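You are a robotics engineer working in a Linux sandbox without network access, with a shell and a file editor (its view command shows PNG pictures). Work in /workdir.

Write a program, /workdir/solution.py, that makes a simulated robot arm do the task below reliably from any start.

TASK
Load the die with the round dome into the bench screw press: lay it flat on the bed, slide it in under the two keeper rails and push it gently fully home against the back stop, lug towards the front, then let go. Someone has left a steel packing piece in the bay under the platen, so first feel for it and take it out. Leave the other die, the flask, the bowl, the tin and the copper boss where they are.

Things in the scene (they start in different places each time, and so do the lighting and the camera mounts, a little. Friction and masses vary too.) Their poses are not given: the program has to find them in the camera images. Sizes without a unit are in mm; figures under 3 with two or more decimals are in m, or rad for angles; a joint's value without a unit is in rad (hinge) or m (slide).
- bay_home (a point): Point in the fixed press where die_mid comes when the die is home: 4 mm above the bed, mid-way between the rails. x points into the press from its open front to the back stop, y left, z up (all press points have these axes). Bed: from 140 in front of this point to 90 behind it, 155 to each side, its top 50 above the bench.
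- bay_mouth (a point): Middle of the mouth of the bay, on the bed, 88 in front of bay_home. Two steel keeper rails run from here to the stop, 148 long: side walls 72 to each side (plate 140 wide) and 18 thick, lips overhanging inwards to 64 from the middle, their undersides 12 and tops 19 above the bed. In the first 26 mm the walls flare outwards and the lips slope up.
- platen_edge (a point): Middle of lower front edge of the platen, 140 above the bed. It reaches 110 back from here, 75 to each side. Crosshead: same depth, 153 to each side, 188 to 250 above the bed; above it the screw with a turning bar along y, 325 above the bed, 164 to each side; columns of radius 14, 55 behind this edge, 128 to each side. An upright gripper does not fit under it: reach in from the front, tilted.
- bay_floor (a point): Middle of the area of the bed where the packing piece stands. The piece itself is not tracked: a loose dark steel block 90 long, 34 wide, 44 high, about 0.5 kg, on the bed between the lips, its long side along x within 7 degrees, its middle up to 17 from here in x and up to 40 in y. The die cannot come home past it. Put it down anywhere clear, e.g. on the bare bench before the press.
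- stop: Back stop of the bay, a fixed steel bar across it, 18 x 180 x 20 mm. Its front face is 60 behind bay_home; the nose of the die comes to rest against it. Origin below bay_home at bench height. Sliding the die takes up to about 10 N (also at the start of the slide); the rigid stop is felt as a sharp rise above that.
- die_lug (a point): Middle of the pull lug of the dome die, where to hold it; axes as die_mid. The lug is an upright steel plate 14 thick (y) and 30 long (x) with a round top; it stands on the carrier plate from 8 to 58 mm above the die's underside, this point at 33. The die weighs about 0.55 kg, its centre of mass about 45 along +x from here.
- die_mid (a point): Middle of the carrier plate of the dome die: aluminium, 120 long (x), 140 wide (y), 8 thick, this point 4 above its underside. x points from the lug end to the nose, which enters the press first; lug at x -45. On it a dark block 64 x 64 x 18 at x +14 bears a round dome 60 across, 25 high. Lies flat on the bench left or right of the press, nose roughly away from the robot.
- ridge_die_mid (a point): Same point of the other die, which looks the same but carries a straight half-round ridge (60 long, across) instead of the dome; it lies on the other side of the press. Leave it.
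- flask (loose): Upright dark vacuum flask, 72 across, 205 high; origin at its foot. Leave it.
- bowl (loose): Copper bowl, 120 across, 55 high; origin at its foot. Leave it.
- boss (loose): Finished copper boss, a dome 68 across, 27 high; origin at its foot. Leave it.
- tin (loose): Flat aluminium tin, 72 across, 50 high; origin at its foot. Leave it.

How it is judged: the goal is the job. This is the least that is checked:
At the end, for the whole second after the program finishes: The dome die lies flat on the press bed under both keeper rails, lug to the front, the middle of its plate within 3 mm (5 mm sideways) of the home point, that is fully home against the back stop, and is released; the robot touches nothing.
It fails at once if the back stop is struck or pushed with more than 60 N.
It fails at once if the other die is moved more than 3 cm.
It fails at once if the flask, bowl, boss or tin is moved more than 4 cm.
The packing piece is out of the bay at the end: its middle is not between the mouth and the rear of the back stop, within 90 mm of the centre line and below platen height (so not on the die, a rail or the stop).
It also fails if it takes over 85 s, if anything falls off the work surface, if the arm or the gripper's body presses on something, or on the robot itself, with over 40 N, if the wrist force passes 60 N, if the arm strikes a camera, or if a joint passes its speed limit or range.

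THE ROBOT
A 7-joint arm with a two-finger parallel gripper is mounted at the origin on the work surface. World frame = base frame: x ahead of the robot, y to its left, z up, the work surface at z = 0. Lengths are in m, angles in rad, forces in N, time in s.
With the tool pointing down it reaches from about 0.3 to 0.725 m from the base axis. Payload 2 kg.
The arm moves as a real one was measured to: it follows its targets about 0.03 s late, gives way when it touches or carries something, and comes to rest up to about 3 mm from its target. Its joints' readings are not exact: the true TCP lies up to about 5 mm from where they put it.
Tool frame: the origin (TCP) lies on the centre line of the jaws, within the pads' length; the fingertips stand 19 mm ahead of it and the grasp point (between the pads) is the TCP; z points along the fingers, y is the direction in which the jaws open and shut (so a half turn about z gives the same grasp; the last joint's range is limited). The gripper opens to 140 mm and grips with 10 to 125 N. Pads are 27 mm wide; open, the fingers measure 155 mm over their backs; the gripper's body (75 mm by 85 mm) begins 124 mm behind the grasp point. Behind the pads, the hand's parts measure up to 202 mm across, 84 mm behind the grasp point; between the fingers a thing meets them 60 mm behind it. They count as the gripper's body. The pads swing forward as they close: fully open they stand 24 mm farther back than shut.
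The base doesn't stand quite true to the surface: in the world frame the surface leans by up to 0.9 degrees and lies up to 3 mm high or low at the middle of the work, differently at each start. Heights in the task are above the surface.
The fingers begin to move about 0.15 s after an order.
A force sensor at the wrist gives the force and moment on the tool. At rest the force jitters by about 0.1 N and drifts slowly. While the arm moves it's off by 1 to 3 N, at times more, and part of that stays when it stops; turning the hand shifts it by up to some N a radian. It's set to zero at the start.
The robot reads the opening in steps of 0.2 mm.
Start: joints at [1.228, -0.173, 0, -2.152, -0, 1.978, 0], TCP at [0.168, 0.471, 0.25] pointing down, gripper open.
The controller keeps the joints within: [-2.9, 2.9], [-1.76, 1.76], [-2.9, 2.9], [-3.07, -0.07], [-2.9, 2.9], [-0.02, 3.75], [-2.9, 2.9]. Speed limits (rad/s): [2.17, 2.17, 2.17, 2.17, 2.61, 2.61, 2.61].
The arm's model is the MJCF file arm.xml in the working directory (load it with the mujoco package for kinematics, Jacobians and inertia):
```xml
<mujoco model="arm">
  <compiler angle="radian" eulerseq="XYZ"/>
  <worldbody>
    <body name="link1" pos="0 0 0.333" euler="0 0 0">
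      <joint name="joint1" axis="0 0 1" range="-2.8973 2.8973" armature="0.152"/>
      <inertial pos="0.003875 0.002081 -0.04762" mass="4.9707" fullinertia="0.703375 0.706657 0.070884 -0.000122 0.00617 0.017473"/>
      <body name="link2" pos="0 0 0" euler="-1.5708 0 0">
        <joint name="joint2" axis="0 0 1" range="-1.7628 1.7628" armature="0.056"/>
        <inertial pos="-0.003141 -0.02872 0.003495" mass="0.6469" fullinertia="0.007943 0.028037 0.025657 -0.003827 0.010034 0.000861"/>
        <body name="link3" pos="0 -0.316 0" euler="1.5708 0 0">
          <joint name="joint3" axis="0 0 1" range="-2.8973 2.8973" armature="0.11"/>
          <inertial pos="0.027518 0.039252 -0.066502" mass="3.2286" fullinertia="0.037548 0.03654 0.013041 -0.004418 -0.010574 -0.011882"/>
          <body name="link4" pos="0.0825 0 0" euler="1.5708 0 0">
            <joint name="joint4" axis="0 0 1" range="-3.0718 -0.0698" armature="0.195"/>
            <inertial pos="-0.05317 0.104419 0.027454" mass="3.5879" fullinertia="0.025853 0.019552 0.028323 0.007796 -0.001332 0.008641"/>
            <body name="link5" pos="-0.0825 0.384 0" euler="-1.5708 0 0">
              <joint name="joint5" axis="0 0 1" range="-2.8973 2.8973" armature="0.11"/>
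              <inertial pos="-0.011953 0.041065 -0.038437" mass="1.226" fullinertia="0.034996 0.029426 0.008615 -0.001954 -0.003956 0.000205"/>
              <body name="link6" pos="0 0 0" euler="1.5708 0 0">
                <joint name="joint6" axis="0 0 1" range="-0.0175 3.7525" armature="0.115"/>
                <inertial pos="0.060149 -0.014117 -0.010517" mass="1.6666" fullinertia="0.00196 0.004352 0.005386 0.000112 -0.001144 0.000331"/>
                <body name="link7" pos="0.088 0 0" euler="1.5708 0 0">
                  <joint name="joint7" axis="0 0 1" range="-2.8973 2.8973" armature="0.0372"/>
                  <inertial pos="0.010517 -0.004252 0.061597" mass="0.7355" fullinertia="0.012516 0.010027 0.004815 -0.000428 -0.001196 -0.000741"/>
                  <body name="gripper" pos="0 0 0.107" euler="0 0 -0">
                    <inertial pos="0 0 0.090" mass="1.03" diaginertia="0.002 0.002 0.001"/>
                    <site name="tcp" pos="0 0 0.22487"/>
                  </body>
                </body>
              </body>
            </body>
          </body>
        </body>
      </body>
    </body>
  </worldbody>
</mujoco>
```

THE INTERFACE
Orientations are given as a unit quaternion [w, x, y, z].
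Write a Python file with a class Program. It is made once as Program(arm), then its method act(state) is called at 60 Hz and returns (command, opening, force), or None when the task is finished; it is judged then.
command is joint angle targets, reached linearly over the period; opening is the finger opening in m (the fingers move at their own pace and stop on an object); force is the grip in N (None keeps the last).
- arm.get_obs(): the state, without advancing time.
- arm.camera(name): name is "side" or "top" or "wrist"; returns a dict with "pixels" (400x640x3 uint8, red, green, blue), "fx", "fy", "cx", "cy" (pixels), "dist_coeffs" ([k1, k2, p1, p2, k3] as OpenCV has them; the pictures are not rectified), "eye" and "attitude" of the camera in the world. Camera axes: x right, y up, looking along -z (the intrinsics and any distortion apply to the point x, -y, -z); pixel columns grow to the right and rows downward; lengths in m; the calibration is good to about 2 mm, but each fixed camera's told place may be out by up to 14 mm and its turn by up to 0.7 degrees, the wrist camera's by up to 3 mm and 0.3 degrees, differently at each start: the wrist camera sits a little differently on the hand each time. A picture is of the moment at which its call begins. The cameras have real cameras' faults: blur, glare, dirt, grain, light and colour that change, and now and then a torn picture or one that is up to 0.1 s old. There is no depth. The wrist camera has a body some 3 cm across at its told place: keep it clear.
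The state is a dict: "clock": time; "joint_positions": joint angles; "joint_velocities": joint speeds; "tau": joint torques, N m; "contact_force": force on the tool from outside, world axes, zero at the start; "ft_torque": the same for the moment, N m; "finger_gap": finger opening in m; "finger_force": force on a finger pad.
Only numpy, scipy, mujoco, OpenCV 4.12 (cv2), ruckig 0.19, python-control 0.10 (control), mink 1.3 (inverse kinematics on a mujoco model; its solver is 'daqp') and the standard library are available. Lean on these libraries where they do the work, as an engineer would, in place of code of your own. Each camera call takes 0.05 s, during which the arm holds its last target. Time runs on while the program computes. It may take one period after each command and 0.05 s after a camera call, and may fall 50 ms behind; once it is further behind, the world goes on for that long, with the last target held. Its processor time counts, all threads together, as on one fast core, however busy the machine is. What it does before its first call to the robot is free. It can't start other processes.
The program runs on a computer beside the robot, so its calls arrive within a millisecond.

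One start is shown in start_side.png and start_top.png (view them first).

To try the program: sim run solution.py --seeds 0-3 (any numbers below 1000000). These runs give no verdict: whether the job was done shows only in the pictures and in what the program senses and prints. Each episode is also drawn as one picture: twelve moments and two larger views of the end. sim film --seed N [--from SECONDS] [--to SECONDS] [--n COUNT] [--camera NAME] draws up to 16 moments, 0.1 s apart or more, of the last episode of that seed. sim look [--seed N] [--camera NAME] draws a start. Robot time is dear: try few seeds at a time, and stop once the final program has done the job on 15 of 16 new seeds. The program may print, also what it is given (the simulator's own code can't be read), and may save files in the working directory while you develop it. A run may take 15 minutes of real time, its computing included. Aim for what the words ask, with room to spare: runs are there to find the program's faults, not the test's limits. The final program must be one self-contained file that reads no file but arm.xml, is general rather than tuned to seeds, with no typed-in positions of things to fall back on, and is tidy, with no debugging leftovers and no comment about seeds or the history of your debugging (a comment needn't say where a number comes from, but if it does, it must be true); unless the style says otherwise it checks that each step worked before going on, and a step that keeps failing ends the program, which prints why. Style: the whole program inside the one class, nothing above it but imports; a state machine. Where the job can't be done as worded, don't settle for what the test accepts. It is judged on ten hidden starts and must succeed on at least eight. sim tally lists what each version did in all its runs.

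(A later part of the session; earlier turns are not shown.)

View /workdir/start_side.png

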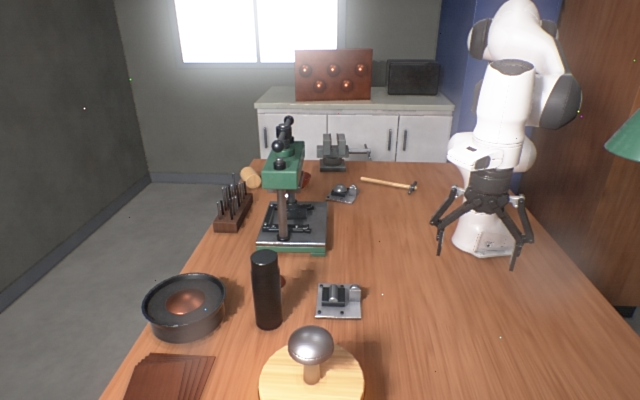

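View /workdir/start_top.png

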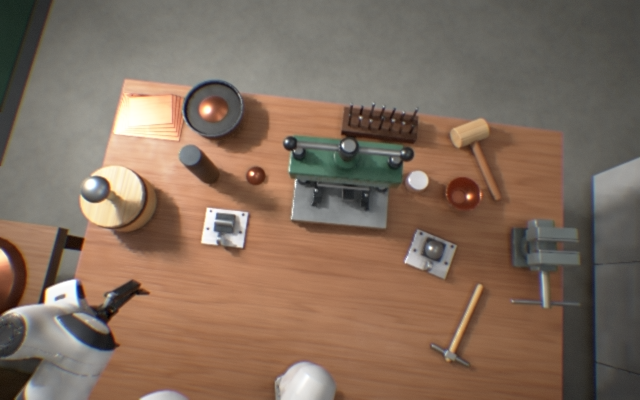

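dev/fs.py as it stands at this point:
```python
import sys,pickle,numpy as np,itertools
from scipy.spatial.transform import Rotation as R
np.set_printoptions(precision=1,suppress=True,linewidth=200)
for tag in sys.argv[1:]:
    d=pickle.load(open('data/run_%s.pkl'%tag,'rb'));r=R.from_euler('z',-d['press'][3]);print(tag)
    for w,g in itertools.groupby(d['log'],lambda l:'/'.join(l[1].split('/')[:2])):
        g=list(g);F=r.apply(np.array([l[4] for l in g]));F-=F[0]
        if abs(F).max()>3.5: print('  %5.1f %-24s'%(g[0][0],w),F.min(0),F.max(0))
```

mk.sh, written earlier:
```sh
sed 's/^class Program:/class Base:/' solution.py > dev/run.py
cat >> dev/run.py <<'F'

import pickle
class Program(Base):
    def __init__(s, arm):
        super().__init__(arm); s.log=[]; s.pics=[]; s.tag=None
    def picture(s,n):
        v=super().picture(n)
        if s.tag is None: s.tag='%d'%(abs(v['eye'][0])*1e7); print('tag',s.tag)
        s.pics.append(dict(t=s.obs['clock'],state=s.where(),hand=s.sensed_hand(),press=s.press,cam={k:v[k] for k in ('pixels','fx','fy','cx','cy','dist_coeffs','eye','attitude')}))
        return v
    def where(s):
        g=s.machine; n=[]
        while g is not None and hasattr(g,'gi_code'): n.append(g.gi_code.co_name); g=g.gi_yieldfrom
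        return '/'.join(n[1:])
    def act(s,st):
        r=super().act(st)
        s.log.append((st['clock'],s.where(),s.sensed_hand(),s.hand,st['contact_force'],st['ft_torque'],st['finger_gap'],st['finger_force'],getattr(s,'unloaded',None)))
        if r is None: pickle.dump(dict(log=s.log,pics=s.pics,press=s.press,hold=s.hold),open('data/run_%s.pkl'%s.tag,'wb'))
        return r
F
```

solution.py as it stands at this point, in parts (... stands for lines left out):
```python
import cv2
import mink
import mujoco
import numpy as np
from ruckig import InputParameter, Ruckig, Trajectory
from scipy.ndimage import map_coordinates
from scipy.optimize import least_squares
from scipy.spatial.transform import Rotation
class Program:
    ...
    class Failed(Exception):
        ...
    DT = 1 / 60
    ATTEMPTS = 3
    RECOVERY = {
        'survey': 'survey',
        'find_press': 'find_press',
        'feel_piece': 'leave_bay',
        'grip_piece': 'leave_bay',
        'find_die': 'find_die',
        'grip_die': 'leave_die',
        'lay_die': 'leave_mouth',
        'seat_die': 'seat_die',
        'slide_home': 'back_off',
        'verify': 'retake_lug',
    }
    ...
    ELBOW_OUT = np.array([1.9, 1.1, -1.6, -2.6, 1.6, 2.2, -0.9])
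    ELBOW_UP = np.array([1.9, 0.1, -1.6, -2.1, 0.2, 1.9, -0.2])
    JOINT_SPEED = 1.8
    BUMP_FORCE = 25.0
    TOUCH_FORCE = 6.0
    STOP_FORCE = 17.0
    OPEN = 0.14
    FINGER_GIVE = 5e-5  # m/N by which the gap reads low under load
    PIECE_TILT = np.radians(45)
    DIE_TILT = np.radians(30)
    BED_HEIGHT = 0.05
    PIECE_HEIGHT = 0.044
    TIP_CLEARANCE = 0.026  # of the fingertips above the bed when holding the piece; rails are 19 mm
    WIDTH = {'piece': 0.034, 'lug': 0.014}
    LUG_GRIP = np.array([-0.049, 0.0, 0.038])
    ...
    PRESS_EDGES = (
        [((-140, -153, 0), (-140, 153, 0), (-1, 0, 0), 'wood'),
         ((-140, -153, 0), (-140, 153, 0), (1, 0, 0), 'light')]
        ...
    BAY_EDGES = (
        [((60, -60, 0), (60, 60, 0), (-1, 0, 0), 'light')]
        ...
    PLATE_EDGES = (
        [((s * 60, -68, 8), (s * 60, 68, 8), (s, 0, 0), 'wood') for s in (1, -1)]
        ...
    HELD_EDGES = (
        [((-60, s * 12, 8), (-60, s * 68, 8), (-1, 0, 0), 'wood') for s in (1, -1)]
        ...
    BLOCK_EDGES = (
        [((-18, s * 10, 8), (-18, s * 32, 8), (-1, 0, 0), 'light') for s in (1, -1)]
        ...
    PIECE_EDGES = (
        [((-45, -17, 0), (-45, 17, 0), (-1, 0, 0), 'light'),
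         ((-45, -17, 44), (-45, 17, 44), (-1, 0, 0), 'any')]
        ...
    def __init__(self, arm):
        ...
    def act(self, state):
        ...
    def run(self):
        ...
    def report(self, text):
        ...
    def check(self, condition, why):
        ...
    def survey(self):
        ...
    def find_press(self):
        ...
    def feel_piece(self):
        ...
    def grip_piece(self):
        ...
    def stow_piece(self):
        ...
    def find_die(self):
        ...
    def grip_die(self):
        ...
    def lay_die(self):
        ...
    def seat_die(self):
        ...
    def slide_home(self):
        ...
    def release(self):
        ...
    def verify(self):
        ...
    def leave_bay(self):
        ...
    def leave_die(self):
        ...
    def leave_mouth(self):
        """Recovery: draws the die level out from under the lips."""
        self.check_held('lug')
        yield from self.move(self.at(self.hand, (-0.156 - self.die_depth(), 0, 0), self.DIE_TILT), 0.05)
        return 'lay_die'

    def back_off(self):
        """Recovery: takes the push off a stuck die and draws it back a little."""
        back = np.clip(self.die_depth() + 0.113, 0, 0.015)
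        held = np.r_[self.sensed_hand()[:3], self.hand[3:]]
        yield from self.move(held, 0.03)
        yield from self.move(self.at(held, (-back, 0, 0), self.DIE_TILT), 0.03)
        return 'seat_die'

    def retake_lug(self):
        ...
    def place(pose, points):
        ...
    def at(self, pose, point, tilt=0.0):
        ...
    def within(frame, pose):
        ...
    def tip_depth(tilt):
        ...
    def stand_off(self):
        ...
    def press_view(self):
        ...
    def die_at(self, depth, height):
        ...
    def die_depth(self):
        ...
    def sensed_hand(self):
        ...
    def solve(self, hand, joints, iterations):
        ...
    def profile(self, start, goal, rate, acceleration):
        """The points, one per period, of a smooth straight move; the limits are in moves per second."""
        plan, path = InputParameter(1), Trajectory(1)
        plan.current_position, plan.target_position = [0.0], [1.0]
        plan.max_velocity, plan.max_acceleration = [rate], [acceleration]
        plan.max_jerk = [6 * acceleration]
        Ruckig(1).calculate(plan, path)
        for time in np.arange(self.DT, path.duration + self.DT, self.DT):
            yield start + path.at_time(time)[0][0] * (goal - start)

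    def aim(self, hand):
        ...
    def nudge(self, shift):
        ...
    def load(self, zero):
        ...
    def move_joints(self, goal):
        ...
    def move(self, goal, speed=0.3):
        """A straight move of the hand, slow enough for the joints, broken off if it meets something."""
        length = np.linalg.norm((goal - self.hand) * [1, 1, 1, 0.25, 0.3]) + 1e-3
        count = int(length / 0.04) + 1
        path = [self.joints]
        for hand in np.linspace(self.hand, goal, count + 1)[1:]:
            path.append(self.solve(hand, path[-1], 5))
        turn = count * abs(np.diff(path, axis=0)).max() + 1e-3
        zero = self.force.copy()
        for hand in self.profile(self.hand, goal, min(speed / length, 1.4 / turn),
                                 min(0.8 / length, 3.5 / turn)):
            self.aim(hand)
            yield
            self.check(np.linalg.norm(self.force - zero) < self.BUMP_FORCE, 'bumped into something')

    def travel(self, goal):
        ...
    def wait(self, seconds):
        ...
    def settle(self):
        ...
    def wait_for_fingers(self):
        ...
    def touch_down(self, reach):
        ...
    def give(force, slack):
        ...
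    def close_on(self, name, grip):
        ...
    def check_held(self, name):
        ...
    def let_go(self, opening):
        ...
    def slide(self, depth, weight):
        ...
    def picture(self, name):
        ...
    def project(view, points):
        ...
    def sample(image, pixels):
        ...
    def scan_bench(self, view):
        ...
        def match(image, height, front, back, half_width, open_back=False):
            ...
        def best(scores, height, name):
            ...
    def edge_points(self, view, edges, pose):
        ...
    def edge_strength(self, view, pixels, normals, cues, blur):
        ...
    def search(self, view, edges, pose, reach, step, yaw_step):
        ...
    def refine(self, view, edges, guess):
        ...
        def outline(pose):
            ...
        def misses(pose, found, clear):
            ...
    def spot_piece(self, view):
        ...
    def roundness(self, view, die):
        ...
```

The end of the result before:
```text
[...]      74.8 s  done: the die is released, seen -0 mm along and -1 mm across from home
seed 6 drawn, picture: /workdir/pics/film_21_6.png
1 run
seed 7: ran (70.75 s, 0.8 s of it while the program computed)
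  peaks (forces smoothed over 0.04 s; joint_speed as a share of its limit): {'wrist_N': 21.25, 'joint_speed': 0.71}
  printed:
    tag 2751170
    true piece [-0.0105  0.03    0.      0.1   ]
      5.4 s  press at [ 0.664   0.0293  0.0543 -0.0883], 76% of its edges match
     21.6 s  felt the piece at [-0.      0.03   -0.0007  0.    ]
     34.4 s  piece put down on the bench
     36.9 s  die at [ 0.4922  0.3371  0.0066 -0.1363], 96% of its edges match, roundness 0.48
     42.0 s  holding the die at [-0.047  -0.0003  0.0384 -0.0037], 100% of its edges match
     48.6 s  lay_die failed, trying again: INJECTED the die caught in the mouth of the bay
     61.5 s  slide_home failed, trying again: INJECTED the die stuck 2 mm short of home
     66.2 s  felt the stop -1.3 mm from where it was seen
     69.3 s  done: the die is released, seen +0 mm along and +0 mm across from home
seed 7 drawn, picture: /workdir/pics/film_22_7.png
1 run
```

```bash
cd /workdir; cat solution.py; awk 'length>100{print FILENAME": "FNR": "length}' solution.py; python dev/fs.py 3407559 2751170
```

```text
import cv2
import mink
import mujoco
import numpy as np
from ruckig import InputParameter, Ruckig, Trajectory
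from scipy.ndimage import map_coordinates
from scipy.optimize import least_squares
from scipy.spatial.transform import Rotation


class Program:
    """Clears the packing piece out of the screw press and loads the dome die.

    A state machine: each state is a generator that yields once per control period, checks its
    own result and returns the name of the next state. A state that raises Failed is followed by
    its entry in RECOVERY, until it has failed ATTEMPTS times.

    A thing's pose is [x, y, z, yaw]: for the press the point of the bed under bay_home, for a
    die or the piece the middle of its underside. A hand pose is [x, y, z, yaw, tilt], the fingers
    leaning from straight down towards the heading. Units are m, rad, N and s, except that edge
    models are in mm.
    """

    class Failed(Exception):
        """A step did not work; the message says why."""

    DT = 1 / 60
    ATTEMPTS = 3
    RECOVERY = {
        'survey': 'survey',
        'find_press': 'find_press',
        'feel_piece': 'leave_bay',
        'grip_piece': 'leave_bay',
        'find_die': 'find_die',
        'grip_die': 'leave_die',
        'lay_die': 'leave_mouth',
        'seat_die': 'seat_die',
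        'slide_home': 'back_off',
        'verify': 'retake_lug',
    }

    # The elbow stays out to the left: that keeps the tilted hand away from the wrist singularity
    # and the forearm away from the shoulder. Going there by way of ELBOW_UP keeps the hand high.
    ELBOW_OUT = np.array([1.9, 1.1, -1.6, -2.6, 1.6, 2.2, -0.9])
    ELBOW_UP = np.array([1.9, 0.1, -1.6, -2.1, 0.2, 1.9, -0.2])
    JOINT_SPEED = 1.8
    BUMP_FORCE = 25.0
    TOUCH_FORCE = 6.0
    STOP_FORCE = 17.0

    OPEN = 0.14
    FINGER_GIVE = 5e-5  # m/N by which the gap reads low under load
    PIECE_TILT = np.radians(45)
    DIE_TILT = np.radians(30)
    BED_HEIGHT = 0.05
    PIECE_HEIGHT = 0.044
    TIP_CLEARANCE = 0.026  # of the fingertips above the bed when holding the piece; rails are 19 mm
    WIDTH = {'piece': 0.034, 'lug': 0.014}
    LUG_GRIP = np.array([-0.049, 0.0, 0.038])

    # Edges: (end, end, direction across it, cue). Going in that direction, 'wood' passes from
    # metal to wood, 'light' from dark to light, and 'any' changes brightness either way.
    PRESS_EDGES = (
        [((-140, -153, 0), (-140, 153, 0), (-1, 0, 0), 'wood'),
         ((-140, -153, 0), (-140, 153, 0), (1, 0, 0), 'light')]
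        + [((-138, s * 155, 0), (-55, s * 155, 0), (0, s, 0), 'wood') for s in (1, -1)]
        + [((-60, s * 90, 19), (55, s * 90, 19), (0, s, 0), 'light') for s in (1, -1)])
    # Often blurred by shadows, so good for finding the press but not for measuring it.
    BAY_EDGES = (
        [((60, -60, 0), (60, 60, 0), (-1, 0, 0), 'light')]
        + [((-60, s * 64, 13), (35, s * 64, 13), (0, -s, 0), 'light') for s in (1, -1)])
    PLATE_EDGES = (
        [((s * 60, -68, 8), (s * 60, 68, 8), (s, 0, 0), 'wood') for s in (1, -1)]
        + [((-58, s * 70, 8), (58, s * 70, 8), (0, s, 0), 'wood') for s in (1, -1)])
    HELD_EDGES = (
        [((-60, s * 12, 8), (-60, s * 68, 8), (-1, 0, 0), 'wood') for s in (1, -1)]
        + [((-60, s * 12, 8), (-60, s * 68, 8), (1, 0, 0), 'light') for s in (1, -1)]
        + [((-58, s * 70, 8), (20, s * 70, 8), (0, s, 0), 'wood') for s in (1, -1)])
    BLOCK_EDGES = (
        [((-18, s * 10, 8), (-18, s * 32, 8), (-1, 0, 0), 'light') for s in (1, -1)]
        + [((-18, s * 32, 8), (-18, s * 32, 26), (0, s, 0), 'light') for s in (1, -1)]
        + [((-60, -58, 8), (-60, 58, 8), (-1, 0, 0), 'any')])
    PIECE_EDGES = (
        [((-45, -17, 0), (-45, 17, 0), (-1, 0, 0), 'light'),
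         ((-45, -17, 44), (-45, 17, 44), (-1, 0, 0), 'any')]
        + [((-45, s * 17, 0), (-45, s * 17, 44), (0, s, 0), 'light') for s in (1, -1)]
        + [((-45, s * 17, 44), (30, s * 17, 44), (0, s, 0), 'any') for s in (1, -1)])

    def __init__(self, arm):
        self.arm = arm
        model = mujoco.MjModel.from_xml_path('arm.xml')
        self.solver = mink.Configuration(model)
        self.sensed = mink.Configuration(model)
        self.hand_task = mink.FrameTask('tcp', 'site', 1.0, 0.3)
        self.elbow_task = mink.PostureTask(model, [0, 0.01, 0, 0, 0, 0, 0])
        self.elbow_task.set_target(self.ELBOW_OUT)
        self.limits = [mink.ConfigurationLimit(model, min_distance_from_limits=0.03)]

        self.obs = self.joints = self.command = self.hand = None
        self.trim = np.zeros(7)
        self.force = np.zeros(3)
        self.unloaded = np.zeros(3)
        self.opening, self.grip = self.OPEN, 40.0
        self.press = self.piece = self.die = self.hold = None
        self.dies = []
        self.machine = self.run()

    def act(self, state):
        self.obs = state
        if self.joints is None:
            self.joints = np.array(state['joint_positions'])
            self.command = self.joints.copy()
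        self.force += 0.5 * (state['contact_force'] - self.force)
        if next(self.machine, 'finished') == 'finished':
            return None
        step = self.joints + self.trim - self.command
        self.command = self.command + step / max(1, abs(step).max() / (self.JOINT_SPEED * self.DT))
        return self.command, self.opening, self.grip

    def run(self):
        state, failures = 'survey', {}
        while state != 'done':
            try:
                state = yield from getattr(self, state)()
            except self.Failed as why:
                failures[state] = failures.get(state, 0) + 1
                if state not in self.RECOVERY or failures[state] >= self.ATTEMPTS:
                    self.report(f'giving up in {state}: {why}')
                    return
                self.report(f'{state} failed, trying again: {why}')
                state = self.RECOVERY[state]

    def report(self, text):
        print(f"{self.obs['clock']:5.1f} s  {text}")

    def check(self, condition, why):
        if not condition:
            raise self.Failed(why)

    # ------------------------------------------------------------------ states

    def survey(self):
        """Finds the press and both dies roughly from above, then goes to the front of the press."""
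        yield from self.wait(0.1)
        self.press, self.dies = self.scan_bench(self.picture('top'))
        self.hand = self.stand_off()
        yield from self.move_joints(self.ELBOW_UP)
        yield from self.move_joints(self.solve(self.hand, self.ELBOW_OUT, 40))
        return 'find_press'

    def find_press(self):
        """Measures the press with the wrist camera, and where the piece seems to stand."""
        yield from self.move(self.press_view())
        yield from self.settle()
        view = self.picture('wrist')
        rough = self.search(view, self.PRESS_EDGES + self.BAY_EDGES, self.press,
                            (0.042, 0.042, 0.09), 0.003, 0.015)
        press, agreement = self.refine(view, self.PRESS_EDGES, rough)
        self.check(agreement > 0.5, f'only {agreement:.0%} of the edges of the press match')
        self.press = press
        self.piece = self.spot_piece(view)
        self.report(f'press at {press.round(4)}, {agreement:.0%} of its edges match')
        return 'feel_piece'

    def feel_piece(self):
        """Taps down with shut fingers until they meet the top of the piece, likeliest place first."""
        self.opening = 0.0
        hover = self.PIECE_HEIGHT + self.tip_depth(self.PIECE_TILT) + 0.012
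        seen = self.within(self.press, self.piece)
        front = self.at(self.press, (-0.11, seen[1], hover + 0.01), self.PIECE_TILT)
        yield from self.move(front)
        for y in [seen[1], *sorted((-0.03, 0.0, 0.03), key=lambda y: abs(y - seen[1]))]:
            above = self.at(self.press, (-0.022, y, hover), self.PIECE_TILT)
            yield from self.move(above, speed=0.12)
            touch = yield from self.touch_down(0.024)
            yield from self.move(above, speed=0.1)
            if touch is not None:
                if y != seen[1]:
                    self.piece = self.at(self.press, (0, y, 0))[:4]
                self.piece[2] = touch[2] - self.tip_depth(self.PIECE_TILT) - self.PIECE_HEIGHT
                self.report(f'felt the piece at {self.within(self.press, self.piece).round(4)}')
                return 'grip_piece'
        raise self.Failed('felt no packing piece in the bay')

    def grip_piece(self):
        """Takes the piece by its upper front part, with the fingertips above the keeper rails."""
        height = self.TIP_CLEARANCE + self.tip_depth(self.PIECE_TILT)
        self.opening = 0.085
        yield from self.move(self.at(self.piece, (-0.04, 0, height + 0.028), self.PIECE_TILT), 0.1)
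        yield from self.wait_for_fingers()
        yield from self.move(self.at(self.piece, (-0.023, 0, height), self.PIECE_TILT), 0.06)
        yield from self.close_on('piece', 100)
        yield from self.move(self.hand + [0, 0, 0.008, 0, 0], 0.05)
        y = self.within(self.press, self.hand)[1]
        out = self.at(self.press, (-0.13, y, height + 0.045), self.PIECE_TILT)
        out[3] = self.hand[3]
        yield from self.move(out, 0.12)
        self.check_held('piece')
        return 'stow_piece'

    def stow_piece(self):
        """Stands the piece on the bench before the press, left of the path of the die."""
        height = self.TIP_CLEARANCE + self.tip_depth(self.PIECE_TILT)
        spot = np.array([self.press[0] - 0.30, self.dies[0][1] - 0.16,
                         self.press[2] - self.BED_HEIGHT + height, -1.2, self.PIECE_TILT])
        yield from self.move(np.r_[self.hand[:3] + [-0.02, 0.04, 0], -0.8, self.PIECE_TILT])
        yield from self.move(np.r_[spot[:2], self.hand[2], spot[3:]])
        yield from self.move(spot + [0, 0, 0.016, 0, 0], 0.15)
        self.check_held('piece')
        touch = yield from self.touch_down(0.032)
        self.check(touch is not None, 'the piece did not meet the bench')
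        yield from self.let_go(0.07)
        yield from self.move(self.hand + [0, 0, 0.11, 0, 0])
        self.report('piece put down on the bench')
        return 'find_die'

    def find_die(self):
        """Looks at the dies in turn until one plainly shows a dome; else takes the rounder."""
        self.opening = self.OPEN
        best = 0.0
        for rough in self.dies:
            yield from self.travel(self.at(rough, (-0.03, 0, 0.16)))
            yield from self.settle()
            view = self.picture('wrist')
            rough = self.search(view, self.PLATE_EDGES, rough, (0.042, 0.042, 0.15), 0.003, 0.025)
            die, agreement = self.refine(view, self.PLATE_EDGES, rough)
            roundness = self.roundness(view, die)
            self.report(f'die at {die.round(4)}, {agreement:.0%} of its edges match, '
                        f'roundness {roundness:.2f}')
            if agreement > 0.5 and roundness > best:
                best, self.die = roundness, die
            if best > 0.38:
                break
        self.check(best > 0.27, 'saw no die with a dome')
        return 'grip_die'

    def grip_die(self):
        """Lifts the die by its lug and measures how it sits in the hand."""
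        self.opening = 0.055
        yield from self.travel(self.at(self.die, self.LUG_GRIP + [-0.015, 0, 0.05], self.DIE_TILT))
        yield from self.move(self.at(self.die, self.LUG_GRIP, self.DIE_TILT), 0.08)
        yield from self.close_on('lug', 120)
        yield from self.move(self.hand + [0, 0, 0.095, 0, 0], 0.15)
        yield from self.settle()
        self.check_held('lug')
        view = self.picture('wrist')
        hand = self.sensed_hand()
        rough = self.search(view, self.HELD_EDGES, self.at(hand, -self.LUG_GRIP)[:4],
                            (0.01, 0.008, 0.03), 0.002, 0.015)
        die, agreement = self.refine(view, self.HELD_EDGES, rough)
        self.check(agreement > 0.5, 'the die is not seen level in the hand')
        self.hold = self.within(die, hand)
        self.report(f'holding the die at {self.hold.round(4)}, {agreement:.0%} of its edges match')
        return 'lay_die'

    def lay_die(self):
        """Lowers the nose onto the bed and feeds it in until the bed can carry the die."""
        yield from self.move(self.die_at(-0.156, 0.045), 0.25)
        yield from self.move(self.die_at(-0.156, 0.012), 0.1)
        self.check_held('lug')
        touch = yield from self.touch_down(0.026)
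        self.check(touch is not None, 'the die did not meet the bed')
        blocked = yield from self.slide(-0.113, 4.5)
        self.check(not blocked, 'the die caught in the mouth of the bay')
        return 'seat_die'

    def seat_die(self):
        """Lets the die settle flat on the bed and takes it again, free of strain."""
        held = self.sensed_hand()[:3]
        yield from self.let_go(0.026)
        yield from self.move(np.r_[held, self.hand[3:]], 0.05)
        yield from self.close_on('lug', 60)
        return 'slide_home'

    def slide_home(self):
        """Slides the die in until the stop is felt where it should be."""
        blocked = yield from self.slide(0.012, 2.5)
        depth = self.die_depth()
        self.check(blocked, 'did not feel the back stop')
        self.check(depth > -0.007, f'the die stuck {-1000 * depth:.0f} mm short of home')
        self.report(f'felt the stop {1000 * depth:+.1f} mm from where it was seen')
        return 'release'

    def release(self):
        """Eases off the stop while still pushing a little, lets go and draws the hand out."""
        for _ in range(120):
            if self.load(self.unloaded)[0] > -6:
                break
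            self.nudge([-0.012 * self.DT, 0, 0])
            yield
        yield from self.let_go(0.05)
        yield from self.move(self.at(self.hand, (-0.06, 0, 0.045), self.DIE_TILT), 0.12)
        self.opening = self.OPEN
        yield from self.move(self.press_view())
        return 'verify'

    def verify(self):
        """Looks whether the die has stayed at home."""
        yield from self.settle()
        view = self.picture('wrist')
        self.die = self.search(view, self.BLOCK_EDGES, self.press, (0.02, 0.005, 0.02), 0.001, 0.01)
        x, y = 1000 * self.within(self.press, self.die)[:2]
        self.check(x > -4.5, f'the die is seen {-x:.0f} mm short of home')
        self.report(f'done: the die is released, seen {x:+.0f} mm along and {y:+.0f} mm across from home')
        return 'done'

    def leave_bay(self):
        """Recovery: lets go and backs out of the press for another look."""
        yield from self.let_go(0.085)
        yield from self.move(self.at(self.hand, (-0.06, 0, 0.04), self.hand[4]), 0.08)
        self.opening = self.OPEN
        return 'find_press'

    def leave_die(self):
        """Recovery: returns the hand to where it took the die, lets go and rises."""
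        grasp = self.at(self.die, self.LUG_GRIP, self.DIE_TILT)
        if self.hand[2] > grasp[2] + 0.06:
< truncated lines 318-450 >
...al)

    def wait(self, seconds):
        for _ in range(round(seconds / self.DT)):
            yield

    def settle(self):
        """With the hand free, trims away the arm's standing error and lets it come to rest."""
        yield from self.wait(0.1)
        for _ in range(18):
            error = self.joints - self.obs['joint_positions']
            self.trim = np.clip(self.trim + 0.1 * error, -0.015, 0.015)
            yield
        yield from self.wait(0.15)

    def wait_for_fingers(self):
        yield from self.wait(0.25)
        for _ in range(30):
            gap = self.obs['finger_gap']
            yield from self.wait(0.1)
            if abs(self.obs['finger_gap'] - gap) < 0.0005:
                return

    def touch_down(self, reach):
        """Lowers the hand until it is pushed back; gives the hand pose there, or None."""
        yield from self.settle()
        self.unloaded = self.force.copy()
        floor = self.hand[2] - reach
        while self.hand[2] > floor:
            self.nudge([0, 0, -0.012 * self.DT])
            yield
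            if self.load(self.unloaded)[2] > self.TOUCH_FORCE:
                return self.sensed_hand()
        return None

    @staticmethod
    def give(force, slack):
        """The step by which the hand yields in one period to a force beyond a dead band."""
        return np.clip(4e-5 * (force - np.clip(force, -slack, slack)), -3e-4, 3e-4)

    def close_on(self, name, grip):
        """Shuts the fingers lightly, yielding sideways, then tightens and checks the grip."""
        yield from self.settle()
        self.unloaded = self.force.copy()
        self.opening, self.grip = 0.0, 25.0
        for _ in self.wait_for_fingers():
            self.nudge([0, self.give(self.load(self.unloaded)[1], 4.0), 0])
            yield
        self.grip = grip
        yield from self.wait(0.3)
        self.check_held(name)

    def check_held(self, name):
        gap = self.obs['finger_gap'] + self.FINGER_GIVE * self.obs['finger_force']
        self.check(abs(gap - self.WIDTH[name]) < 0.005,
                   f'the fingers are {1000 * gap:.0f} mm apart, so they do not hold the {name}')

    def let_go(self, opening):
        self.opening, self.grip = opening, 25.0
        yield from self.wait_for_fingers()
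        self.check(self.obs['finger_gap'] > opening - 0.005, 'the fingers did not open')

    def slide(self, depth, weight):
        """Pushes the die to a depth, leaning on the bed with a weight and yielding to the rails.

        Gives True if it was blocked on the way. Near the stop the height is kept, as friction
        on the stop would otherwise lift the lug end.
        """
        speed = 0.0
        for _ in range(round(12 / self.DT)):
            here = self.die_depth()
            along, across, up = self.load(self.unloaded)
            if -along > self.STOP_FORCE:
                return True
            if here > depth:
                return False
            wanted = np.clip(2 * (min(depth, -0.004) - here), 0.01, 0.04)
            speed = min(wanted, speed + 0.08 * self.DT)
            rise = self.give(up - weight, 1.5) if here < -0.01 else 0.0
            self.nudge([speed * self.DT, self.give(across, 2.5), rise])
            yield
        raise self.Failed('the die does not advance')

    # ------------------------------------------------------------------ vision

    def picture(self, name):
        """A camera's calibration with the median of three pictures and the cues made from it."""
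        shots = [self.arm.camera(name) for _ in range(3)]
        view = dict(shots[-1])
        a, b, c = (shot['pixels'] for shot in shots)
        view['pixels'] = np.maximum(np.minimum(a, b), np.minimum(np.maximum(a, b), c))
        rgb = view['pixels'].astype(np.float32)
        total = rgb.sum(axis=2) + 30
        warmth = (rgb[..., 0] - rgb[..., 2]) / total
        view['wood'] = warmth / max(np.percentile(warmth, 70), 0.02)
        view['light'] = np.log(total)
        view['green'] = (rgb[..., 1] - np.maximum(rgb[..., 0], rgb[..., 2])) / total
        view['turn'] = Rotation.from_quat(view['attitude'], scalar_first=True).as_matrix() \
            * [1, -1, -1]
        view['name'] = name
        return view

    @staticmethod
    def project(view, points):
        """Pixel column and row of world points."""
        local = (points - view['eye']) @ view['turn']
        x, y = local[..., 0] / local[..., 2], local[..., 1] / local[..., 2]
        k1, k2, p1, p2, k3 = view['dist_coeffs']
        r2 = x * x + y * y
        radial = 1 + r2 * (k1 + r2 * (k2 + r2 * k3))
        u = x * radial + 2 * p1 * x * y + p2 * (r2 + 2 * x * x)
        v = y * radial + 2 * p2 * x * y + p1 * (r2 + 2 * y * y)
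        return np.stack([view['fx'] * u + view['cx'], view['fy'] * v + view['cy']], axis=-1)

    @staticmethod
    def sample(image, pixels):
        pixels = pixels.astype(np.float32)
        return cv2.remap(image, pixels, None, cv2.INTER_LINEAR, borderMode=cv2.BORDER_REPLICATE)

    def scan_bench(self, view):
        """Rough poses of the press and of the dies to its left and right, by template matching."""
        cell, band = 0.005, 0.018
        x, y = np.mgrid[0.2:0.85:cell, -0.65:0.65:cell]
        yaws = np.radians(np.arange(-33, 34, 3))

        def match(image, height, front, back, half_width, open_back=False):
            plan = self.sample(image, self.project(view, np.dstack([x, y, np.full_like(x, height)])))
            size = int((np.hypot(front, half_width) + band) / cell) + 1
            a, b = np.mgrid[-size:size + 1, -size:size + 1] * cell
            scores = []
            for yaw in yaws:
                u, v = a * np.cos(yaw) + b * np.sin(yaw), b * np.cos(yaw) - a * np.sin(yaw)
                outside = np.maximum(front - u, abs(v) - half_width)
                if not open_back:
                    outside = np.maximum(outside, u - back)
                kernel = -np.sin(np.pi * outside / band) * (abs(outside) < band)
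                if open_back:
                    kernel *= u < back
                inner, outer = np.maximum(kernel, 0), np.maximum(-kernel, 0)
                scores.append(cv2.filter2D(plan, -1, inner / inner.sum() - outer / outer.sum()))
            return np.array(scores)

        def best(scores, height, name):
            self.check(scores.max() > 0.15, f'cannot see the {name} from above')
            k, i, j = np.unravel_index(scores.argmax(), scores.shape)
            return np.array([x[i, j], y[i, j], height, yaws[k]])

        metal = np.clip(1 - view['wood'], 0, 0.8)
        green = np.clip(30 * view['green'], 0, 1)
        reachable = np.hypot(x, y) < 0.75
        bed = match(metal, self.BED_HEIGHT, -0.14, -0.04, 0.155, open_back=True)
        crosshead = match(green, self.BED_HEIGHT + 0.25, -0.06, 0.06, 0.153)
        press = best((bed + 0.3 * crosshead) * reachable, self.BED_HEIGHT, 'press')
        plates = match(metal, 0.008, -0.06, 0.06, 0.07) * (reachable & (x < press[0]))
        return press, [best(plates * (abs(y - press[1] - side * 0.36) < 0.15), 0.0, 'dies')
                       for side in (1, -1)]

    def edge_points(self, view, edges, pose):
        """Points along the edges, their unit normals in the picture, and their cues."""
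        points, along, across, cues = [], [], [], []
        for start, end, direction, cue in edges:
            span = np.subtract(end, start)
            count = round(np.linalg.norm(span) / 4)
            points += list(np.linspace(start, end, count) / 1000)
            along += [span / np.linalg.norm(span) / 1000] * count
            across += [np.divide(direction, 1000)] * count
            cues += [cue] * count
        points = np.array(points)
        pixels, ahead, beside = (self.project(view, self.place(pose, points + shift))
                                 for shift in (0, np.array(along), np.array(across)))
        normals = (ahead - pixels)[:, ::-1] * [-1, 1]
        normals *= np.sign(np.sum(normals * (beside - pixels), axis=1, keepdims=True))
        return points, normals / np.linalg.norm(normals, axis=1, keepdims=True), np.array(cues)

    def edge_strength(self, view, pixels, normals, cues, blur):
        """How well the picture shows each point's edge at pixels[:, point], from -1 to 1."""
        strength = np.zeros(pixels.shape[:2])
        for cue in set(cues):
            own = cues == cue
            image = cv2.GaussianBlur(view['wood' if cue == 'wood' else 'light'], (0, 0), blur)
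            step = blur * normals[own]
            rise = self.sample(image, pixels[:, own] + step) - self.sample(image, pixels[:, own] - step)
            strength[:, own] = (abs(rise) if cue == 'any' else rise) / (abs(rise) + 0.2)
        return strength

    def search(self, view, edges, pose, reach, step, yaw_step):
        """The best match of an edge model on a grid of level poses around a guess."""
        points, normals, cues = self.edge_points(view, edges, pose)
        x, y = np.meshgrid(*(np.arange(-r, r + step / 2, step) for r in reach[:2]))
        origins = self.place(pose, np.c_[x.ravel(), y.ravel(), np.zeros(x.size)])
        candidates = []
        for yaw in pose[3] + np.arange(-reach[2], reach[2] + yaw_step / 2, yaw_step):
            pixels = self.project(view, origins[:, None] + self.place([0, 0, 0, yaw], points))
            scores = self.edge_strength(view, pixels, normals, cues, 600 * step).mean(axis=1)
            candidates.append((scores.max(), *origins[scores.argmax()], yaw))
        return np.array(max(candidates)[1:])

    def refine(self, view, edges, guess):
        """Fits an edge model to a fraction of a pixel; also gives the share of points that agree.

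        The fit starts from several heights along the line of sight.
        """
        colour = cv2.GaussianBlur(view['pixels'].astype(np.float32), (0, 0), 0.7)
        points, normals, cues = self.edge_points(view, edges, guess)
        sight = self.place(guess, points.mean(axis=0)) - view['eye']

        def outline(pose):
            return self.project(view, self.place(pose, points))

        def misses(pose, found, clear):
            gaps = np.sum((outline(pose) - found) * normals, axis=1)[clear]
            return np.r_[gaps, (pose[2] - guess[2]) / 0.008]

        fits = []
        for rise in (-0.005, 0, 0.005):
            pose = np.r_[guess[:3] + sight * rise / sight[2], guess[3]]
            for reach in (5, 2.5):
                pixels = outline(pose) + np.arange(-reach, reach + 0.1, 0.25)[:, None, None] * normals
                strength = self.edge_strength(view, pixels, normals, cues, 1.0)
                contrast = np.linalg.norm(self.sample(colour, pixels + 0.7 * normals)
                                          - self.sample(colour, pixels - 0.7 * normals), axis=2)
                found = pixels[(contrast * (strength + 0.3)).argmax(axis=0), np.arange(len(points))]
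                clear = (strength.max(axis=0) > 0.15) | (contrast.max(axis=0) > 30)
                fit = least_squares(misses, pose, args=(found, clear), loss='cauchy',
                                    f_scale=reach / 4, x_scale=0.01, ftol=1e-4)
                pose = fit.x
            fits.append((np.sum(abs(fit.fun[:-1]) < 1.2) / len(points), *pose))
        agreement, *pose = max(fits)
        return np.array(pose), agreement

    def spot_piece(self, view):
        """Where in the bay the packing piece seems to stand."""
        middle = self.at(self.press, (-0.006, 0, 0))[:4]
        return self.search(view, self.PIECE_EDGES, middle, (0.024, 0.045, 0.14), 0.0015, 0.02)

    def roundness(self, view, die):
        """The share of the shading on a die's form that runs across it: a half for a dome, none
        for a ridge."""
        x, y = np.mgrid[-0.03:0.03:0.001, -0.03:0.03:0.001]
        top = self.place(die, np.c_[x.ravel() + 0.014, y.ravel(), np.full(x.size, 0.038)])
        patch = self.sample(view['light'], self.project(view, top).reshape(*x.shape, 2))
        along, across = (abs(slope)[np.hypot(x, y) < 0.023].mean()
                         for slope in np.gradient(cv2.GaussianBlur(patch, (0, 0), 2)))
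        return across / (along + across)
solution.py: 166: 102
solution.py: 304: 106
solution.py: 326: 104
solution.py: 406: 104
solution.py: 432: 104
solution.py: 576: 101
solution.py: 631: 104
solution.py: 667: 102
3407559
    0.1 survey/move_joints       [-2.  -6.1 -3.5] [3.5 1.6 1.3]
    8.1 feel_piece/touch_down    [-2.3 -0.  -0.4] [0.4 1.1 6.3]
   10.1 feel_piece/move          [-0.  -0.9 -8. ] [2.9 0.1 0.1]
   12.2 grip_piece/close_on      [-3.  -1.9 -2.6] [1.9 1.  4.7]
   13.7 grip_piece/move          [-1.4 -0.3 -7.5] [1.8 1.4 0. ]
   15.4 stow_piece/move          [-3.5 -6.  -2. ] [1.2 0.1 2.8]
   20.0 stow_piece/touch_down    [-0.8 -0.4 -0.5] [0.6 0.8 6.3]
   22.1 stow_piece/let_go        [-0.2 -0.9 -5.5] [1.4 0.2 0.2]
   23.4 find_die/travel          [-0.3 -0.3 -4.1] [4.4 5.7 0.4]
   32.6 grip_die/close_on        [-3.  -1.7 -2.1] [3.5 3.1 5.7]
   33.9 grip_die/move            [ -0.4  -0.7 -10.6] [1.6 0.9 0.1]
   37.0 leave_die/let_go         [-1.1  0.  -0.6] [0.6 1.9 5.5]
   38.5 find_die/travel          [-1.5 -4.  -4.1] [1.7 1.5 0.6]
   48.9 grip_die/close_on        [-3.6 -1.  -2.5] [4.  3.  6.2]
   50.2 grip_die/move            [-0.2 -0.6 -9.9] [1.7 0.9 0.1]
   54.3 lay_die/touch_down       [-1.  -0.7 -0.6] [0.7 0.4 5.9]
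   58.8 seat_die/close_on        [-2.2 -1.4 -0.9] [4.8 0.8 1.3]
   60.0 slide_home/slide         [-16.4  -0.7  -1.3] [0.1 1.3 8.7]
   64.6 release                  [ 0.  -1.3 -6.8] [12.   0.2  0. ]
   65.1 release/let_go           [ 0.  -0.3 -3.7] [4.7 0.8 0. ]
   70.9 slide_home/slide         [-17.3  -0.4  -0. ] [0.1 1.4 9.2]
   71.8 release                  [ 0.  -1.3 -6.9] [12.2  0.2  0. ]
   72.3 release/let_go           [ 0.  -0.6 -3. ] [5.5 0.5 0. ]
2751170
    0.1 survey/move_joints       [-2.3 -5.5 -2.2] [2.7 1.2 1.6]
   19.1 feel_piece/touch_down    [-2.3 -1.  -0.1] [0.2 0.  6.2]
   21.1 feel_piece/move          [ 0.  -0.5 -7.5] [2.4 0.2 0.1]
   23.3 grip_piece/close_on      [-2.4 -3.1 -0.5] [1.5 4.9 2.7]
   24.7 grip_piece/move          [-1.4 -0.7 -6.1] [2.6 0.8 0. ]
   30.7 stow_piece/touch_down    [-0.7 -0.3 -0.5] [0.6 0.4 6.1]
   33.0 stow_piece/let_go        [-0.3 -0.3 -3.9] [2.  0.6 0.5]
   34.4 find_die/travel          [-0.7 -2.3 -1.3] [4.9 0.9 1.2]
   40.5 grip_die/move            [-1.1 -0.6 -9. ] [0.6 0.6 0.1]
   44.5 lay_die/touch_down       [-1.  -0.3 -0.9] [0.3 0.5 5.4]
   49.7 lay_die/move             [-0.3 -0.9 -7.7] [1.  1.3 0.3]
   51.0 lay_die/touch_down       [-1.5 -0.3 -0.4] [0.2 0.5 6.2]
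   57.0 slide_home/slide         [-17.   -0.5  -0.7] [ 0.1  0.6 11.3]
   61.5 back_off/move            [  0.   -0.7 -12.6] [19.3  0.4  0. ]
   64.3 slide_home/slide         [-17.1  -0.2  -0.2] [ 0.1  1.6 10. ]
   66.2 release                  [ 0.  -0.5 -7.5] [12.3  0.2  0. ]
   66.7 release/let_go           [ 0.  -0.6 -3.5] [5.1 1.  0.1]
```

```bash
cd /workdir; python - <<'E'
s=open('solution.py').read()
def rep(a,b):
    global s
    assert a in s,a
    s=s.replace(a,b)
rep("from scipy.ndimage import map_coordinates\n","");rep("        view['name'] = name\n","")
rep("FINGER_GIVE = 5e-5","FINGER_GIVE = 4e-5")
rep("until they meet the top of the piece, likeliest place first.","until they meet the piece, likeliest place first.")
rep("""f'done: the die is released, seen {x:+.0f} mm along and {y:+.0f} mm across from home'""","""f'done: die released, seen {x:+.0f} mm along, {y:+.0f} mm across from home'""")
rep("if self.hand[2] > grasp[2] + 0.06:","if self.opening == 0:")
rep("""        yield from self.move(self.at(self.hand, (-0.156 - self.die_depth(), 0, 0), self.DIE_TILT), 0.05)
""","""        back = self.die_depth() - self.LANDING
        yield from self.move(self.at(self.hand, (-back, 0, 0), self.DIE_TILT), 0.05)
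""")
s=s.replace("self.die_at(-0.156,","self.die_at(self.LANDING,").replace("self.slide(-0.113,","self.slide(self.SEATED,").replace("self.die_depth() + 0.113","self.die_depth() - self.SEATED")
rep("""0.0, 0.038])

""","""0.0, 0.038])
    LANDING = -0.156  # depth of the die with its nose on the bed just before the mouth
    SEATED = -0.113  # depth with its nose between the rails and its weight over the bed

""")
rep("The points, one per period, of a smooth straight move; the limits are in moves per second.","The points, one per period, of a smooth straight move; limits as shares of the move.")
rep("A straight move of the hand, slow enough for the joints, broken off if it meets something.","A straight move of the hand within the joints' speed, broken off at a bump.")
rep("""            plan = self.sample(image, self.project(view, np.dstack([x, y, np.full_like(x, height)])))
""","""            level = np.dstack([x, y, np.full_like(x, height)])
            plan = self.sample(image, self.project(view, level))
""")
rep("""            step = blur * normals[own]
            rise = self.sample(image, pixels[:, own] + step) - self.sample(image, pixels[:, own] - step)
""","""            spots, step = pixels[:, own], blur * normals[own]
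            rise = self.sample(image, spots + step) - self.sample(image, spots - step)
""")
rep("""                pixels = outline(pose) + np.arange(-reach, reach + 0.1, 0.25)[:, None, None] * normals
""","""                offsets = np.arange(-reach, reach + 0.1, 0.25)
                pixels = outline(pose) + offsets[:, None, None] * normals
""")
rep("""        return press, [best(plates * (abs(y - press[1] - side * 0.36) < 0.15), 0.0, 'dies')
                       for side in (1, -1)]
""","""        beside = [side * (y - press[1]) for side in (1, -1)]
        return press, [best(plates * ((gap > 0.21) & (gap < 0.51)), 0.0, 'dies') for gap in beside]
""")
open('solution.py','w').write(s)
E
awk 'length>100{print FNR": "length}' solution.py; sim run solution.py --seeds 100-103
```

```text
seed 100: ran (52.96 s, 0.88 s of it while the program computed)
  peaks (forces smoothed over 0.04 s; joint_speed as a share of its limit): {'wrist_N': 19.79, 'joint_speed': 0.71}
  printed:
      5.4 s  press at [ 0.6766  0.0055  0.0492 -0.1461], 92% of its edges match
     10.5 s  felt the piece at [ 0.0135  0.009  -0.      0.12  ]
     23.4 s  piece put down on the bench
     26.0 s  die at [ 0.4868  0.3209 -0.      0.0147], 97% of its edges match, roundness 0.05
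     30.1 s  die at [ 4.809e-01 -3.377e-01  4.000e-04 -1.359e-01], 97% of its edges match, roundness 0.47
     35.3 s  holding the die at [-0.0502 -0.0003  0.0376 -0.0003], 98% of its edges match
     48.5 s  felt the stop +0.6 mm from where it was seen
     51.5 s  done: die released, seen +0 mm along, -1 mm across from home
seed 101: ran (53.55 s, 1.0 s of it while the program computed)
  peaks (forces smoothed over 0.04 s; joint_speed as a share of its limit): {'wrist_N': 22.05, 'joint_speed': 0.71}
  printed:
      5.4 s  press at [ 0.6797 -0.0121  0.0499  0.0264], 82% of its edges match
     10.6 s  felt the piece at [-0.009   0.0345  0.0004 -0.02  ]
     23.9 s  piece put down on the bench
     26.5 s  die at [ 0.5035  0.3234 -0.003   0.0439], 94% of its edges match, roundness 0.05
     30.7 s  die at [ 0.4705 -0.3696  0.0013  0.1066], 96% of its edges match, roundness 0.46
     35.9 s  holding the die at [-0.0482 -0.0006  0.0389 -0.0059], 100% of its edges match
     49.0 s  felt the stop -1.0 mm from where it was seen
     52.1 s  done: die released, seen +1 mm along, -1 mm across from home
seed 102: ran (48.19 s, 0.91 s of it while the program computed)
  peaks (forces smoothed over 0.04 s; joint_speed as a share of its limit): {'wrist_N': 21.19, 'joint_speed': 0.71}
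  printed:
      5.4 s  press at [ 0.6417  0.0051  0.046  -0.0651], 79% of its edges match
     10.4 s  felt the piece at [-0.     -0.0045  0.0029  0.    ]
     23.1 s  piece put down on the bench
     25.6 s  die at [ 0.5022  0.3242 -0.0021 -0.0977], 98% of its edges match, roundness 0.46
     30.8 s  holding the die at [-0.0501 -0.0006  0.0377 -0.0053], 96% of its edges match
     43.7 s  felt the stop -1.4 mm from where it was seen
     46.7 s  done: die released, seen -0 mm along, -1 mm across from home
seed 103: ran (63.56 s, 0.91 s of it while the program computed)
  peaks (forces smoothed over 0.04 s; joint_speed as a share of its limit): {'wrist_N': 21.36, 'joint_speed': 0.71}
  printed:
      5.5 s  press at [ 0.6504 -0.0219  0.048   0.1053], 87% of its edges match
     10.5 s  felt the piece at [ 0.0075 -0.033   0.0009  0.02  ]
     24.7 s  piece put down on the bench
     27.4 s  die at [ 0.4863  0.3379 -0.0005  0.1371], 98% of its edges match, roundness 0.45
     32.6 s  holding the die at [-0.0476 -0.0023  0.039   0.0109], 99% of its edges match
     45.6 s  felt the stop -3.2 mm from where it was seen
     48.8 s  verify failed, trying again: the die is seen 8 mm short of home
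     52.9 s  slide_home failed, trying again: the die stuck 8 mm short of home
     57.6 s  slide_home failed, trying again: the die stuck 8 mm short of home
     62.3 s  giving up in slide_home: the die stuck 7 mm short of home
seed 100 drawn, picture: /workdir/pics/film_26_100.png
seed 101 drawn, picture: /workdir/pics/film_26_101.png
seed 102 drawn, picture: /workdir/pics/film_26_102.png
seed 103 drawn, picture: /workdir/pics/film_26_103.png
4 run
```

View /workdir/pics/film_26_103.png

```bash
cd /workdir; sim film --seed 103 --from 44 --to 53 --n 12 --camera wrist
```

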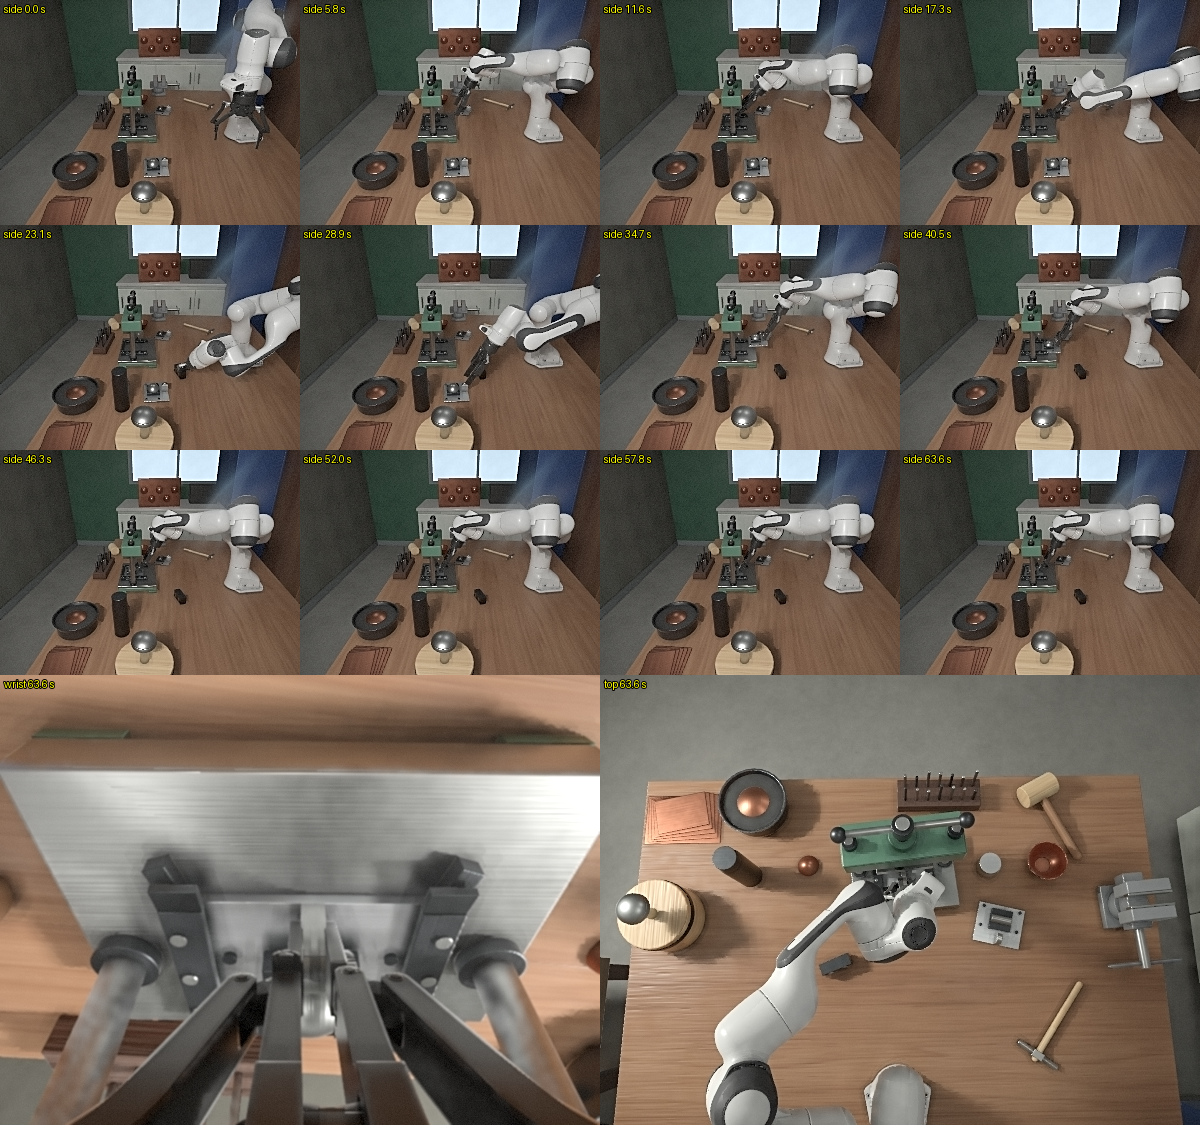

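```text
picture: /workdir/pics/part_0_103.png
```

View /workdir/pics/part_0_103.png

```bash
cd /workdir; sh dev/mk.sh; sim run dev/run.py --seeds 103
```

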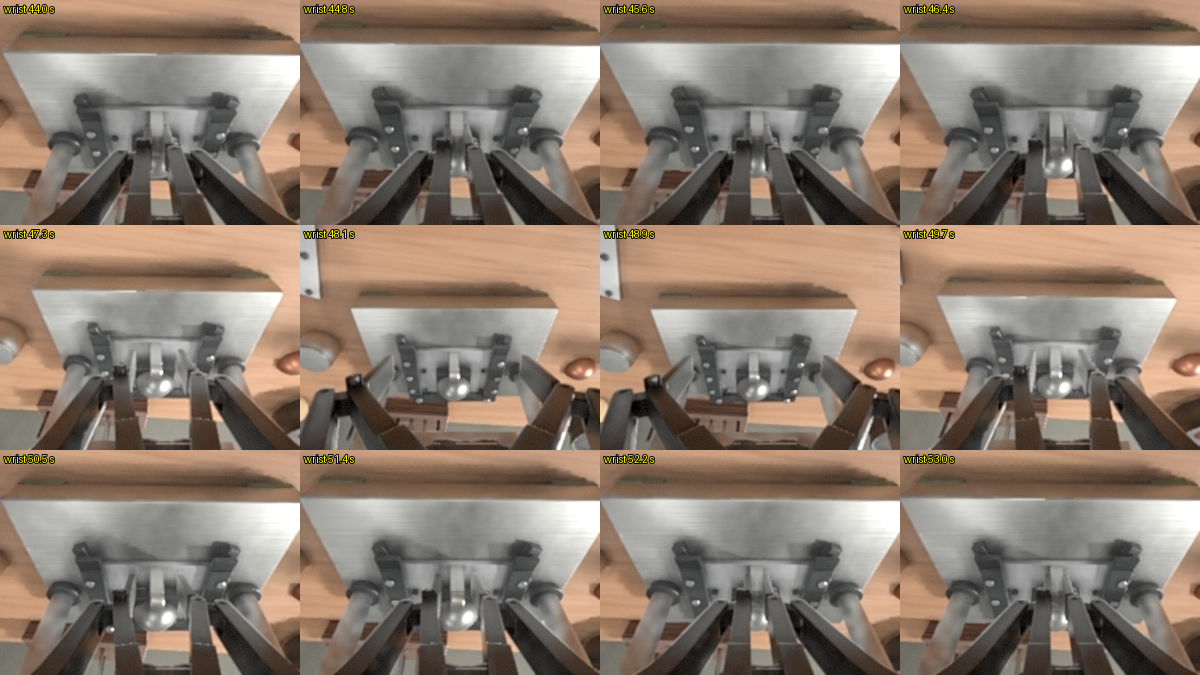

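```text
seed 103: ran (63.56 s, 0.91 s of it while the program computed)
  peaks (forces smoothed over 0.04 s; joint_speed as a share of its limit): {'wrist_N': 21.36, 'joint_speed': 0.71}
  printed:
    tag 3027976
      5.5 s  press at [ 0.6504 -0.0219  0.048   0.1053], 87% of its edges match
     10.5 s  felt the piece at [ 0.0075 -0.033   0.0009  0.02  ]
     24.7 s  piece put down on the bench
     27.4 s  die at [ 0.4863  0.3379 -0.0005  0.1371], 98% of its edges match, roundness 0.45
     32.6 s  holding the die at [-0.0476 -0.0023  0.039   0.0109], 99% of its edges match
     45.6 s  felt the stop -3.2 mm from where it was seen
     48.8 s  verify failed, trying again: the die is seen 8 mm short of home
     52.9 s  slide_home failed, trying again: the die stuck 8 mm short of home
     57.6 s  slide_home failed, trying again: the die stuck 8 mm short of home
     62.3 s  giving up in slide_home: the die stuck 7 mm short of home
seed 103 drawn, picture: /workdir/pics/film_27_103.png
1 run
```

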